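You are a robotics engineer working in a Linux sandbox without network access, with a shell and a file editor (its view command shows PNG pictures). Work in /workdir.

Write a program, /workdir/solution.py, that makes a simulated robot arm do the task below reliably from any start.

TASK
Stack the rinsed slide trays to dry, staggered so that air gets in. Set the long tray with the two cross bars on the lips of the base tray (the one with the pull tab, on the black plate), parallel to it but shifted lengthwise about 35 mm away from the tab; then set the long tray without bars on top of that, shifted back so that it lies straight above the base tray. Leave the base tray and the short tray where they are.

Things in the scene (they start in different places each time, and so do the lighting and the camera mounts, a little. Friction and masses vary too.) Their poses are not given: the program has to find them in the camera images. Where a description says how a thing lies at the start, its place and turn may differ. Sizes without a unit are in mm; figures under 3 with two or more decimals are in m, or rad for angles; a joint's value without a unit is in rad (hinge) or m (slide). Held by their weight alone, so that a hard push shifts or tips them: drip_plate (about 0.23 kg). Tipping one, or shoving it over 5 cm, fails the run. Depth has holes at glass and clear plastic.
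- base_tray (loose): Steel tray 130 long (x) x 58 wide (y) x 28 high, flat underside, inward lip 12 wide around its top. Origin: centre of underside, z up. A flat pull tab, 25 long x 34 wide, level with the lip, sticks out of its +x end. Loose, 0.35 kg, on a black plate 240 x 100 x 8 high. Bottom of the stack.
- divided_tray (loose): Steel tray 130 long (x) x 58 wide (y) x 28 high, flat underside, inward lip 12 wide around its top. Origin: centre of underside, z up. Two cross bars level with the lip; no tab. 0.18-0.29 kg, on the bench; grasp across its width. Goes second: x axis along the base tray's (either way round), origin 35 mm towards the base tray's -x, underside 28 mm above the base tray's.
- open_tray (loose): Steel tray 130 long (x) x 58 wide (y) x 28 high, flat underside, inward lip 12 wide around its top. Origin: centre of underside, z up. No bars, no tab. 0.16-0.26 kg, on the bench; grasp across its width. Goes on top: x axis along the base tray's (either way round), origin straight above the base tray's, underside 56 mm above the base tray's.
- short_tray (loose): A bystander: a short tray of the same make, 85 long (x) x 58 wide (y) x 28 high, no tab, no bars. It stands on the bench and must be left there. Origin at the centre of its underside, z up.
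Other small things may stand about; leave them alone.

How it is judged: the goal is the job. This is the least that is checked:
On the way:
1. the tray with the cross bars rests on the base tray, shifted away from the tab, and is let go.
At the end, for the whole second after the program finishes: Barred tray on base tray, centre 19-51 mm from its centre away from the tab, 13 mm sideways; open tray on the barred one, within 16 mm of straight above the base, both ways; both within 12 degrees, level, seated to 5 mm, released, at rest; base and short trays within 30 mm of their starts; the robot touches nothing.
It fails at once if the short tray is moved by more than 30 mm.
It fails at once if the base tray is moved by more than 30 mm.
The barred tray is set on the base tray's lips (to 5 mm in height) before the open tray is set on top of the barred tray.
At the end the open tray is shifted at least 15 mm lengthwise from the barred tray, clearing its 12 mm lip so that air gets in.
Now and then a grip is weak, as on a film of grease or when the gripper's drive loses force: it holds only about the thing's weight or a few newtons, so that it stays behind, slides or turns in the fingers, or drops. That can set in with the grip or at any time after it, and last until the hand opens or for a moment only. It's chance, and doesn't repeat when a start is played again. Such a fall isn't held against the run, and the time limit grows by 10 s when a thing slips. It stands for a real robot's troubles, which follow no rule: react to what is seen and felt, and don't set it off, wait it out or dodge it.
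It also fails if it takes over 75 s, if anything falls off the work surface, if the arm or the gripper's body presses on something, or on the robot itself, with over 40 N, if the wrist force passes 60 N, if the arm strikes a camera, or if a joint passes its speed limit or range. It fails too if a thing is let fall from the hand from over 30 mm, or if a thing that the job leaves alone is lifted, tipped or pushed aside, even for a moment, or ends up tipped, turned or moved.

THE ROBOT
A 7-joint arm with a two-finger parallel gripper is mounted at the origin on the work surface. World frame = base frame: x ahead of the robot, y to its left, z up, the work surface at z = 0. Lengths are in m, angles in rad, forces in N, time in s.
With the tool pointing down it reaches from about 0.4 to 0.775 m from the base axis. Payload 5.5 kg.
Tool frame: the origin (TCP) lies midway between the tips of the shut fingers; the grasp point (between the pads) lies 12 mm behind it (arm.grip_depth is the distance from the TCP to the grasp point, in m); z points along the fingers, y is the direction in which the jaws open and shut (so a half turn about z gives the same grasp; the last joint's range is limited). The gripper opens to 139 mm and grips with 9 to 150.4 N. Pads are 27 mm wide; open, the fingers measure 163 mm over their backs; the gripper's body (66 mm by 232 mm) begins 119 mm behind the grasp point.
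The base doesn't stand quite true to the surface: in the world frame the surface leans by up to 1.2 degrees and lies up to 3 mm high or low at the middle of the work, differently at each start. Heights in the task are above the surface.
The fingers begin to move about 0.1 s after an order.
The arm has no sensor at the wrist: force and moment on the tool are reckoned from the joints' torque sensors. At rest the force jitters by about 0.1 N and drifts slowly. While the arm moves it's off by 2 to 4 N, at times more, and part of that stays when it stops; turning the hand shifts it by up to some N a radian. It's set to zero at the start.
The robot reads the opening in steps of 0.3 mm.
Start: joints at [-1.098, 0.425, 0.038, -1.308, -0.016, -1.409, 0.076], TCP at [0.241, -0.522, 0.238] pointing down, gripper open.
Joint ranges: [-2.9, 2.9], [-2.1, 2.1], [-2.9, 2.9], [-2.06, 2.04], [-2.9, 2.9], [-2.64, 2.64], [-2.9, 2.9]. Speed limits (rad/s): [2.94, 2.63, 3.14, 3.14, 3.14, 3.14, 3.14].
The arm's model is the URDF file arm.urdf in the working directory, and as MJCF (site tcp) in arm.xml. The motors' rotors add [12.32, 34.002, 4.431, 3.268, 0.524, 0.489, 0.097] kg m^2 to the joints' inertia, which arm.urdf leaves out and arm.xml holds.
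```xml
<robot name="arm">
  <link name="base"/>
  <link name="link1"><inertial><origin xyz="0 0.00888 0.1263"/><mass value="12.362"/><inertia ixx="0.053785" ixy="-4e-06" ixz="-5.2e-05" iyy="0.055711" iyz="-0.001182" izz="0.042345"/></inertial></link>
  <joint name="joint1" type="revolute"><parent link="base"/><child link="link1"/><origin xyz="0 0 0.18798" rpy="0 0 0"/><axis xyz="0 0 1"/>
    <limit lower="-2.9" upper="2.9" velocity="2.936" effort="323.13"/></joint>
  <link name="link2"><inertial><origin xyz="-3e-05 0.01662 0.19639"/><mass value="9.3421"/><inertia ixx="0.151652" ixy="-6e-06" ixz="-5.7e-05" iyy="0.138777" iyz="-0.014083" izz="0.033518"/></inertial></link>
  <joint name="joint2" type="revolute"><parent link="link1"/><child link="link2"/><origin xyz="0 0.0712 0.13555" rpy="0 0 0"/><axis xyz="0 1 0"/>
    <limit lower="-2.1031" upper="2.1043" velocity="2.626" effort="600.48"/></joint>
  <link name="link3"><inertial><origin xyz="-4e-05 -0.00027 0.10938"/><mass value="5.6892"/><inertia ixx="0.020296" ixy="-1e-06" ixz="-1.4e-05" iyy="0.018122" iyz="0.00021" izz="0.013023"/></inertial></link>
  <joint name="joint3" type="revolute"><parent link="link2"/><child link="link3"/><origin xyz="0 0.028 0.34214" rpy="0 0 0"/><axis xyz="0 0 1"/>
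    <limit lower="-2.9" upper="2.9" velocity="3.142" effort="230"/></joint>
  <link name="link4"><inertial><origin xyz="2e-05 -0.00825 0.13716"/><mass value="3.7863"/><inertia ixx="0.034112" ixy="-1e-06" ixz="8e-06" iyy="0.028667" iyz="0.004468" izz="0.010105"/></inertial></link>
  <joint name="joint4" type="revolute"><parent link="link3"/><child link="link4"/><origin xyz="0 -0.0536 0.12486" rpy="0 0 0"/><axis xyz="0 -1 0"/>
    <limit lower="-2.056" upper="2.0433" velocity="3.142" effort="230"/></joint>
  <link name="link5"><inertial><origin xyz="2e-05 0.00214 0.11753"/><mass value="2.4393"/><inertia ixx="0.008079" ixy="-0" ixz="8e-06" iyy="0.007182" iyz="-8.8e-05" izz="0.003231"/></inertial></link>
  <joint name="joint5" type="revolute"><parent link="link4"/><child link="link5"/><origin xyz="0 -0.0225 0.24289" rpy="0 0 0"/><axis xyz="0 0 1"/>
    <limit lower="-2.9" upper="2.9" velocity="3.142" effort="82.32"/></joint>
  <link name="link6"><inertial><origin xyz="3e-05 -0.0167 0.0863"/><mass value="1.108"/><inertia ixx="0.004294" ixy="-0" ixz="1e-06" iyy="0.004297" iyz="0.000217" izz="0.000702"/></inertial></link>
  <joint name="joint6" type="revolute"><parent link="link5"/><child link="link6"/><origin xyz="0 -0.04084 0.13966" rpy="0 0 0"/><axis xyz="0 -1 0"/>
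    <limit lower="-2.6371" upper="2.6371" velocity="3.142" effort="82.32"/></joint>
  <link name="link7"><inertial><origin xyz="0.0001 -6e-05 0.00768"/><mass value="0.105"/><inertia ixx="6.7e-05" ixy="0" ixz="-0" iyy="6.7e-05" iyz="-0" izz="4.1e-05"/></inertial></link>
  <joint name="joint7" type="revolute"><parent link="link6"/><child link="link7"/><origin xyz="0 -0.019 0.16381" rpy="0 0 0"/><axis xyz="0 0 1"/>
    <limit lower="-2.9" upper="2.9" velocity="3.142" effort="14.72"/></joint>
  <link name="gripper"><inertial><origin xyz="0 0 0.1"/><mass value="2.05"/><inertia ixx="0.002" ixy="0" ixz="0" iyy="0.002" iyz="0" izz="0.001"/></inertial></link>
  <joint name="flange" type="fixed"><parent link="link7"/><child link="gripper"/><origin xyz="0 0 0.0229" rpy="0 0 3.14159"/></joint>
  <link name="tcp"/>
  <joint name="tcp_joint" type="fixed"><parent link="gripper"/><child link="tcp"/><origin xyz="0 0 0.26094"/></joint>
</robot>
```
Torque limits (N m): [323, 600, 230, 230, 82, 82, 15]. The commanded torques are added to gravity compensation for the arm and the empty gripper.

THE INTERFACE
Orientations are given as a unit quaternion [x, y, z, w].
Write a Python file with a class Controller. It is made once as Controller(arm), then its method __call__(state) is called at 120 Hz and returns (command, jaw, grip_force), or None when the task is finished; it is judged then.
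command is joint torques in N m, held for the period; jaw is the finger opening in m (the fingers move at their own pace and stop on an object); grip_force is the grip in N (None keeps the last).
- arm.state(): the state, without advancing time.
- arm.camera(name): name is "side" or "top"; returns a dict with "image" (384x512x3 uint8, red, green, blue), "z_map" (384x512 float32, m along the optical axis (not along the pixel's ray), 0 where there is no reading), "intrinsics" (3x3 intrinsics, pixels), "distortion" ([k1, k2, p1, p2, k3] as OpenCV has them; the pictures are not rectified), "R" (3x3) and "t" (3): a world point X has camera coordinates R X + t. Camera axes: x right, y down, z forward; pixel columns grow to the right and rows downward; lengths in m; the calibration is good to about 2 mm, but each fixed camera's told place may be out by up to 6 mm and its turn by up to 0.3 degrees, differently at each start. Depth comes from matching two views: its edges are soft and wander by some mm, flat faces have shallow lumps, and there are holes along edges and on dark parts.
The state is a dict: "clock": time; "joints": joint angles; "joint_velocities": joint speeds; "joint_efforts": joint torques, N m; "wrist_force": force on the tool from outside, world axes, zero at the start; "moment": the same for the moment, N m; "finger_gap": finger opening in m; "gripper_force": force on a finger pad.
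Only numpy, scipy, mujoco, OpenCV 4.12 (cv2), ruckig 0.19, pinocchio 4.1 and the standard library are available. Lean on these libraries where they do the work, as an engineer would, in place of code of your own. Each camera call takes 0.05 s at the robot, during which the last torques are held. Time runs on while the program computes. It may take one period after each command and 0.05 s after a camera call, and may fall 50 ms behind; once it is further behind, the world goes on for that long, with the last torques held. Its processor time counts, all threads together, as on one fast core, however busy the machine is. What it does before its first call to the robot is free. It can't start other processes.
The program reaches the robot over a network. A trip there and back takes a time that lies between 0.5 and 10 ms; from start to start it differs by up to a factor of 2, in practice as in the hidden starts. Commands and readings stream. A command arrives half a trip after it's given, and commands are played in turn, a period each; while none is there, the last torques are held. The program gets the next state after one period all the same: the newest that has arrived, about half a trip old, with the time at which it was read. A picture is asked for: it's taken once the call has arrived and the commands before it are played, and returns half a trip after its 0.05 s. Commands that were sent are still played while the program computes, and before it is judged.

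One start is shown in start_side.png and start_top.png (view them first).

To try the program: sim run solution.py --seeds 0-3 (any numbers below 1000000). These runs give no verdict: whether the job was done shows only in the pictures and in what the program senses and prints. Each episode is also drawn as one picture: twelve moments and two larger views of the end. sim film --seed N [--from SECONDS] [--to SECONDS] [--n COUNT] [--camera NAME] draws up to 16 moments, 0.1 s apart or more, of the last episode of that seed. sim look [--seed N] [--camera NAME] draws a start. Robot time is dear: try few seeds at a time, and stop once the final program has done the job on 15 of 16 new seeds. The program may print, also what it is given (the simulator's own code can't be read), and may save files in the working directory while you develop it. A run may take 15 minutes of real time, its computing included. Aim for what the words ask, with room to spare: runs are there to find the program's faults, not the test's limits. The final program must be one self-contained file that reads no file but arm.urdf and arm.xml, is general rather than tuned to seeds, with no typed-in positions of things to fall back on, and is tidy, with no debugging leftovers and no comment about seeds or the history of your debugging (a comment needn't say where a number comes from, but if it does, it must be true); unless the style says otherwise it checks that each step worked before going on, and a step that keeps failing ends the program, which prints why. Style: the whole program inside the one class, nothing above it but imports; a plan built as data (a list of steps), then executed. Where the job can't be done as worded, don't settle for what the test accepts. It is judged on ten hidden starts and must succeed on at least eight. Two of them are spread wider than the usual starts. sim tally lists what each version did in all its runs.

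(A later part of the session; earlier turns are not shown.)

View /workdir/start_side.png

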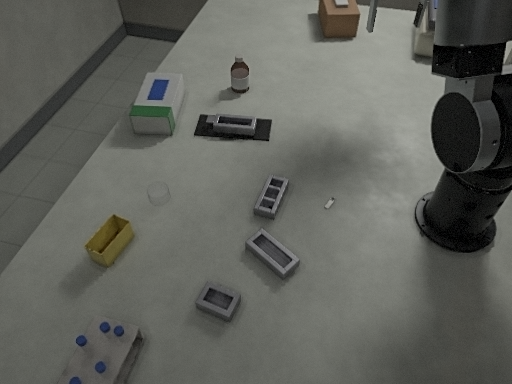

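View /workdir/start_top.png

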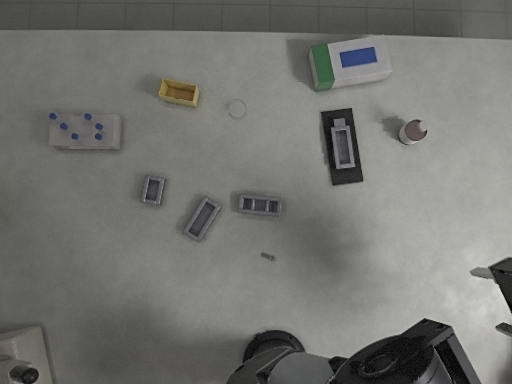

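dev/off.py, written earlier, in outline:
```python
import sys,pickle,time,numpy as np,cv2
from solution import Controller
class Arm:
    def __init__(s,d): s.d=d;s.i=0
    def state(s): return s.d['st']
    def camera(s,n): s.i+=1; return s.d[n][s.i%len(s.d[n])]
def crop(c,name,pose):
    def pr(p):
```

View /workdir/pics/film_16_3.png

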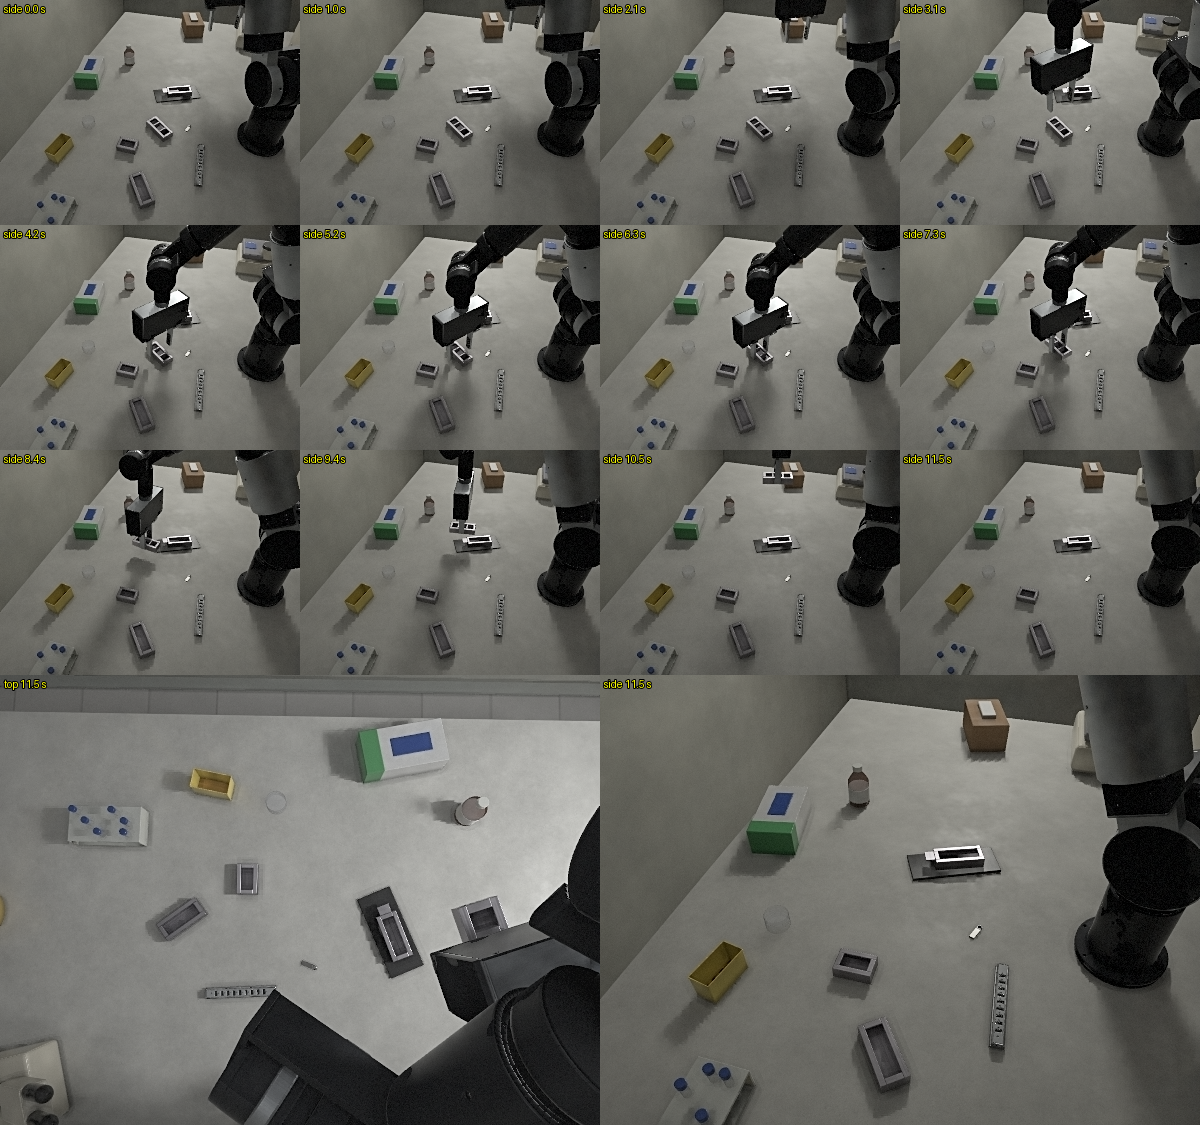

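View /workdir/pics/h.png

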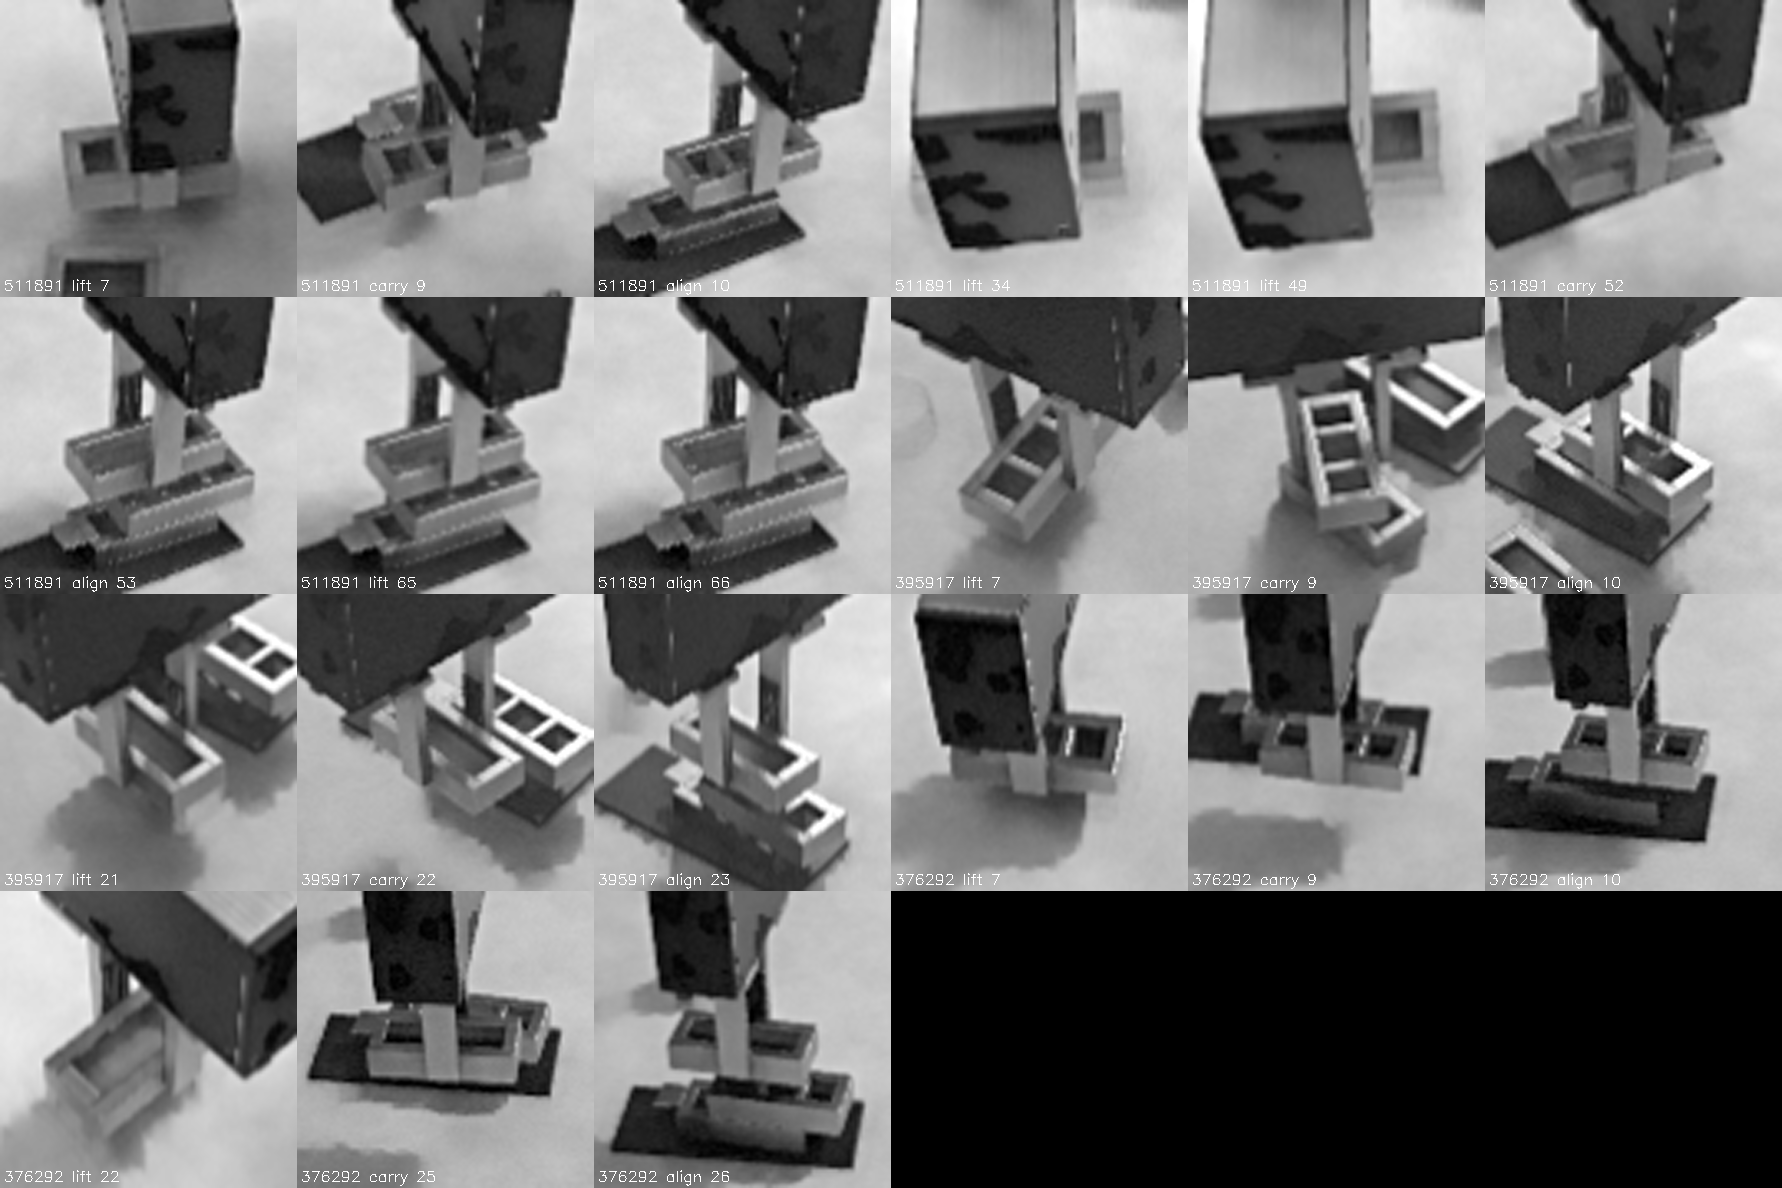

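```bash
cd /workdir; cat > dev/v7.py <<'E'
import sys;sys.path.insert(0,'dev')
from off import *
U=np.array([1e3,1e3,1e3,57,57,57]);np.set_printoptions(precision=2)
T=[]
for f in sys.argv[1:]:
  r=pickle.load(open(f'data/r_{f}.pkl','rb'))
  c=Controller(Arm(pickle.load(open('data/s0.pkl','rb'))));c.cameras=r['cameras']
  for t,st,sh,tr,hand in r['shots'][-2:]:
    if st!='look':continue
    c.update_views(sh);c.trays=dict(tr);k='open';g=c.goal(k);tp=c.templates[k]
    for q in c.search(k)[:2]:
        p=c.refine(k,q,False)
        print(f,round(t),(c.offset(q,g)*U).round(),(c.offset(p,g)*U).round(),'%.2f %.2f'%(c.match(k,p,'top'),c.match(k,p,'side')),np.array([c.match(k,p,'top',tp['group']==i) for i in range(9)]))
    cam=c.cameras['top'];q=cam['K']@(cam['R']@(g[:3])+cam['t']);q=tuple(q[:2]/q[2]);v=c.views['top']
    a=cv2.cvtColor(np.clip((np.exp(v['shade'])-15)*1.3,0,255).astype('u1'),cv2.COLOR_GRAY2BGR)
    h=cv2.applyColorMap(np.clip(np.nan_to_num(v['height']+.01)/.11*255,0,255).astype('u1'),cv2.COLORMAP_TURBO)
    T.append(cv2.resize(np.vstack([cv2.getRectSubPix(x,(80,80),q) for x in(a,h)]),None,fx=4,fy=4,interpolation=cv2.INTER_NEAREST))
cv2.imwrite('pics/h.png',np.hstack(T))
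E
python3 dev/v7.py 193523 395917 511891 298501
cat > dev/v8.py <<'E'
import sys;sys.path.insert(0,'dev')
from off import *
c=Controller(Arm(pickle.load(open('data/s0.pkl','rb'))))
L=pickle.load(open(f'data/r_{sys.argv[1]}.pkl','rb'))['log']
for l in L[(L[:,0]>float(sys.argv[2]))&(L[:,0]<float(sys.argv[3]))][::int(sys.argv[4])]:
    print('%.2f z%.1f F%.1f gap%.1f gf%.0f'%(l[0],c.forward(l[1:8])[0][2]*1e3,l[17],l[18]*1e3,l[19]),end=' | ')
print('\n')
E
python3 dev/v8.py 511891 11.2 13.4 8;python3 dev/v8.py 511891 21.8 22.9 5; python3 dev/v8.py 395917 6 7.2 5;python3 dev/v8.py 395917 22 25.4 9
```

View /workdir/pics/h.png

```text
193523 32 [-3. -3. -4. -3. -1. -4.] [-2. -0.  0.  0.  0.  0.] 0.81 0.78 [1.   0.46 0.97 1.   1.   0.96 0.27 1.   1.  ]
193523 32 [-17.  24. -35.  -3.  -5. -59.] [-17.  21. -25.   2.   1. -58.] 0.47 0.17 [1.   0.01 0.   0.96 1.   0.47 0.   0.4  1.  ]
193523 33 [-3. -4. -4. -3. -1. -6.] [-2. -0.  0.  0.  0.  0.] 0.82 0.77 [1.   0.38 0.96 1.   1.   0.94 0.47 1.   1.  ]
193523 33 [ -8.  25. -36.   4.  -9.  58.] [-15.  26. -23.  12. -10.  69.] 0.42 0.16 [1.   0.   0.   1.   1.   0.23 0.   0.25 1.  ]
395917 28 [ 4.  0. -6.  1.  0. -5.] [ 3. -1.  0.  0.  0.  0.] 0.83 0.84 [1.   0.57 0.98 1.   1.   0.62 0.7  1.   1.  ]
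395917 28 [ 15. -17. -37.   1.  -2. -60.] [  4. -14. -38.   3.   2. -71.] 0.57 0.06 [0.72 0.86 0.24 0.   0.95 0.44 0.42 0.25 0.92]
511891 71 [-1.  6. -5. -1.  1.  3.] [ 0.  0.  0. -1.  0.  0.] 0.85 0.84 [1.   0.94 0.71 1.   1.   0.52 0.8  1.   1.  ]
511891 71 [273. 317. -71. -31. -12.  -2.] [266. 316. -68. -26.  -8.  -1.] 0.81 0.79 [0.98 0.74 0.97 1.   1.   0.75 0.43 0.98 0.47]
298501 32 [ 1.  3. -3. -2. -2. -5.] [-1. -0.  0. -1.  0.  0.] 0.88 0.83 [1.   0.6  0.98 1.   1.   0.86 0.76 1.   1.  ]
298501 32 [  9. -25. -38.  -2.  -2. -59.] [ -1. -21. -29.   0.   4. -56.] 0.49 0.16 [1.   0.   0.01 0.94 1.   0.58 0.13 0.1  1.  ]
11.21 z53.6 F-2.1 gap57.9 gf45 | 11.28 z51.9 F-2.3 gap57.9 gf45 | 11.34 z50.8 F-3.3 gap57.9 gf45 | 11.41 z50.8 F-2.3 gap57.9 gf45 | 11.47 z50.3 F-2.3 gap57.9 gf45 | 11.54 z49.7 F-2.2 gap57.9 gf45 | 11.61 z49.0 F-2.2 gap57.9 gf45 | 11.68 z48.3 F-2.5 gap57.9 gf45 | 11.74 z47.7 F-2.6 gap57.9 gf45 | 11.81 z47.0 F-2.8 gap57.9 gf45 | 11.88 z46.3 F-2.7 gap57.9 gf45 | 11.94 z45.8 F4.4 gap57.9 gf45 | 12.01 z45.3 F2.6 gap57.9 gf45 | 12.07 z45.2 F0.8 gap57.9 gf10 | 12.14 z45.2 F0.7 gap57.9 gf10 | 12.21 z45.2 F0.7 gap57.9 gf10 | 12.28 z45.2 F0.7 gap57.9 gf10 | 12.34 z45.0 F1.2 gap57.9 gf10 | 12.41 z44.3 F1.0 gap57.9 gf10 | 12.47 z43.6 F1.4 gap57.9 gf10 | 12.54 z43.0 F1.4 gap57.9 gf10 | 12.61 z42.3 F1.9 gap57.9 gf10 | 12.68 z41.6 F2.2 gap57.9 gf10 | 12.74 z40.9 F2.2 gap57.9 gf10 | 12.81 z40.3 F1.9 gap57.9 gf10 | 12.88 z39.6 F1.9 gap57.9 gf10 | 12.94 z38.9 F1.7 gap57.9 gf10 | 13.01 z38.3 F2.0 gap57.9 gf10 | 13.07 z37.6 F2.0 gap57.9 gf10 | 13.14 z37.0 F5.4 gap57.9 gf11 | 13.21 z36.9 F4.1 gap57.9 gf11 | 13.28 z36.9 F3.5 gap57.9 gf11 | 13.34 z36.8 F1.0 gap68.0 gf0 | 

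21.81 z7.6 F0.8 gap96.9 gf0 | 21.85 z7.6 F0.7 gap95.8 gf0 | 21.89 z7.6 F0.7 gap89.0 gf0 | 21.93 z7.6 F0.7 gap78.9 gf0 | 21.98 z7.6 F0.7 gap67.7 gf0 | 22.02 z7.6 F1.0 gap57.9 gf9 | 22.06 z7.6 F0.9 gap57.9 gf10 | 22.10 z7.6 F1.2 gap57.9 gf10 | 22.14 z7.6 F1.0 gap57.9 gf10 | 22.18 z7.6 F1.3 gap57.9 gf10 | 22.23 z7.6 F1.0 gap57.9 gf27 | 22.27 z7.6 F1.1 gap57.9 gf18 | 22.31 z7.6 F1.0 gap57.9 gf17 | 22.35 z7.6 F1.2 gap57.9 gf17 | 22.39 z7.6 F1.1 gap57.9 gf17 | 22.43 z7.6 F1.1 gap57.9 gf17 | 22.48 z7.6 F1.0 gap57.9 gf17 | 22.52 z7.6 F-1.4 gap57.9 gf17 | 22.56 z8.5 F-2.8 gap57.9 gf17 | 22.60 z11.1 F-3.4 gap57.9 gf17 | 22.64 z15.4 F-3.4 gap57.9 gf17 | 22.68 z21.2 F-2.5 gap57.9 gf17 | 22.73 z27.7 F0.6 gap53.0 gf0 | 22.77 z32.3 F4.2 gap44.2 gf0 | 22.81 z33.2 F1.2 gap40.7 gf0 | 22.85 z33.2 F1.0 gap39.0 gf0 | 22.89 z33.3 F0.2 gap38.5 gf0 | 

6.01 z5.3 F0.0 gap69.9 gf0 | 6.05 z5.3 F1.0 gap58.1 gf0 | 6.09 z5.3 F2.0 gap57.9 gf10 | 6.13 z5.3 F3.4 gap57.9 gf10 | 6.17 z5.3 F2.9 gap57.9 gf10 | 6.22 z5.3 F3.1 gap57.9 gf10 | 6.26 z5.3 F3.6 gap57.9 gf45 | 6.30 z5.3 F3.7 gap57.9 gf45 | 6.34 z5.3 F3.7 gap57.9 gf45 | 6.38 z5.3 F3.7 gap57.9 gf45 | 6.42 z5.3 F3.6 gap57.9 gf45 | 6.47 z5.3 F3.7 gap57.9 gf45 | 6.51 z5.3 F3.7 gap57.9 gf45 | 6.55 z5.3 F1.4 gap57.9 gf45 | 6.59 z5.9 F-4.2 gap57.9 gf35 | 6.63 z8.1 F-4.3 gap57.9 gf21 | 6.67 z12.0 F-4.3 gap57.9 gf19 | 6.72 z17.5 F-4.5 gap57.9 gf45 | 6.76 z24.0 F-2.3 gap57.9 gf45 | 6.80 z30.4 F-1.3 gap57.9 gf45 | 6.84 z36.1 F0.0 gap57.9 gf45 | 6.88 z40.3 F-1.1 gap57.9 gf45 | 6.92 z43.2 F-0.7 gap57.9 gf45 | 6.97 z44.6 F-1.1 gap57.9 gf45 | 7.01 z44.8 F-2.5 gap57.9 gf45 | 7.05 z44.9 F-2.7 gap57.9 gf45 | 7.09 z45.0 F-2.8 gap57.9 gf45 | 7.13 z45.1 F-2.7 gap57.9 gf45 | 7.17 z45.1 F-2.6 gap57.9 gf45 | 

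22.01 z86.6 F-0.8 gap57.9 gf45 | 22.08 z86.6 F-0.7 gap57.9 gf45 | 22.26 z86.6 F-0.9 gap57.9 gf45 | 22.33 z87.4 F-2.5 gap57.9 gf45 | 22.41 z91.0 F-1.6 gap57.9 gf45 | 22.48 z95.6 F0.7 gap57.9 gf45 | 22.56 z96.9 F-2.3 gap57.9 gf45 | 22.63 z97.6 F-2.3 gap57.9 gf45 | 22.71 z98.5 F-1.5 gap57.9 gf45 | 22.78 z98.6 F-1.6 gap57.9 gf45 | 22.86 z98.6 F-2.1 gap57.9 gf45 | 22.93 z98.5 F-2.1 gap57.9 gf45 | 23.01 z98.4 F-1.9 gap57.9 gf45 | 23.08 z98.3 F-1.6 gap57.9 gf45 | 23.16 z98.3 F-1.6 gap57.9 gf45 | 23.33 z98.4 F-1.1 gap57.9 gf45 | 23.41 z98.4 F-1.0 gap57.9 gf45 | 23.48 z98.1 F-1.4 gap57.9 gf45 | 23.56 z98.0 F-1.5 gap57.9 gf45 | 23.63 z98.1 F-1.9 gap57.9 gf45 | 23.71 z98.1 F-1.6 gap57.9 gf45 | 23.78 z97.8 F-1.0 gap57.9 gf45 | 23.86 z96.5 F-1.2 gap57.9 gf45 | 23.93 z94.6 F-0.9 gap57.9 gf45 | 24.01 z92.6 F-1.0 gap57.9 gf45 | 24.08 z90.5 F-0.8 gap57.9 gf45 | 24.16 z88.6 F-0.9 gap57.9 gf45 | 24.23 z86.6 F-0.7 gap57.9 gf45 | 24.31 z84.7 F-0.5 gap57.9 gf45 | 24.38 z82.8 F-1.0 gap57.9 gf45 | 24.46 z80.9 F-1.0 gap57.9 gf45 | 24.53 z79.0 F-1.2 gap57.9 gf45 | 24.61 z77.1 F-1.4 gap57.9 gf45 | 24.68 z76.4 F-0.7 gap57.9 gf45 | 24.76 z76.3 F-0.2 gap57.9 gf45 | 24.83 z75.9 F8.3 gap57.9 gf45 | 24.91 z75.8 F3.3 gap57.9 gf10 | 24.98 z75.9 F3.3 gap57.9 gf10 | 25.06 z75.9 F3.4 gap57.9 gf10 | 25.13 z75.8 F4.1 gap57.9 gf10 | 25.21 z75.7 F2.3 gap57.9 gf10 | 25.28 z75.7 F0.4 gap58.4 gf0 | 25.36 z75.6 F0.3 gap71.8 gf0 |
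```

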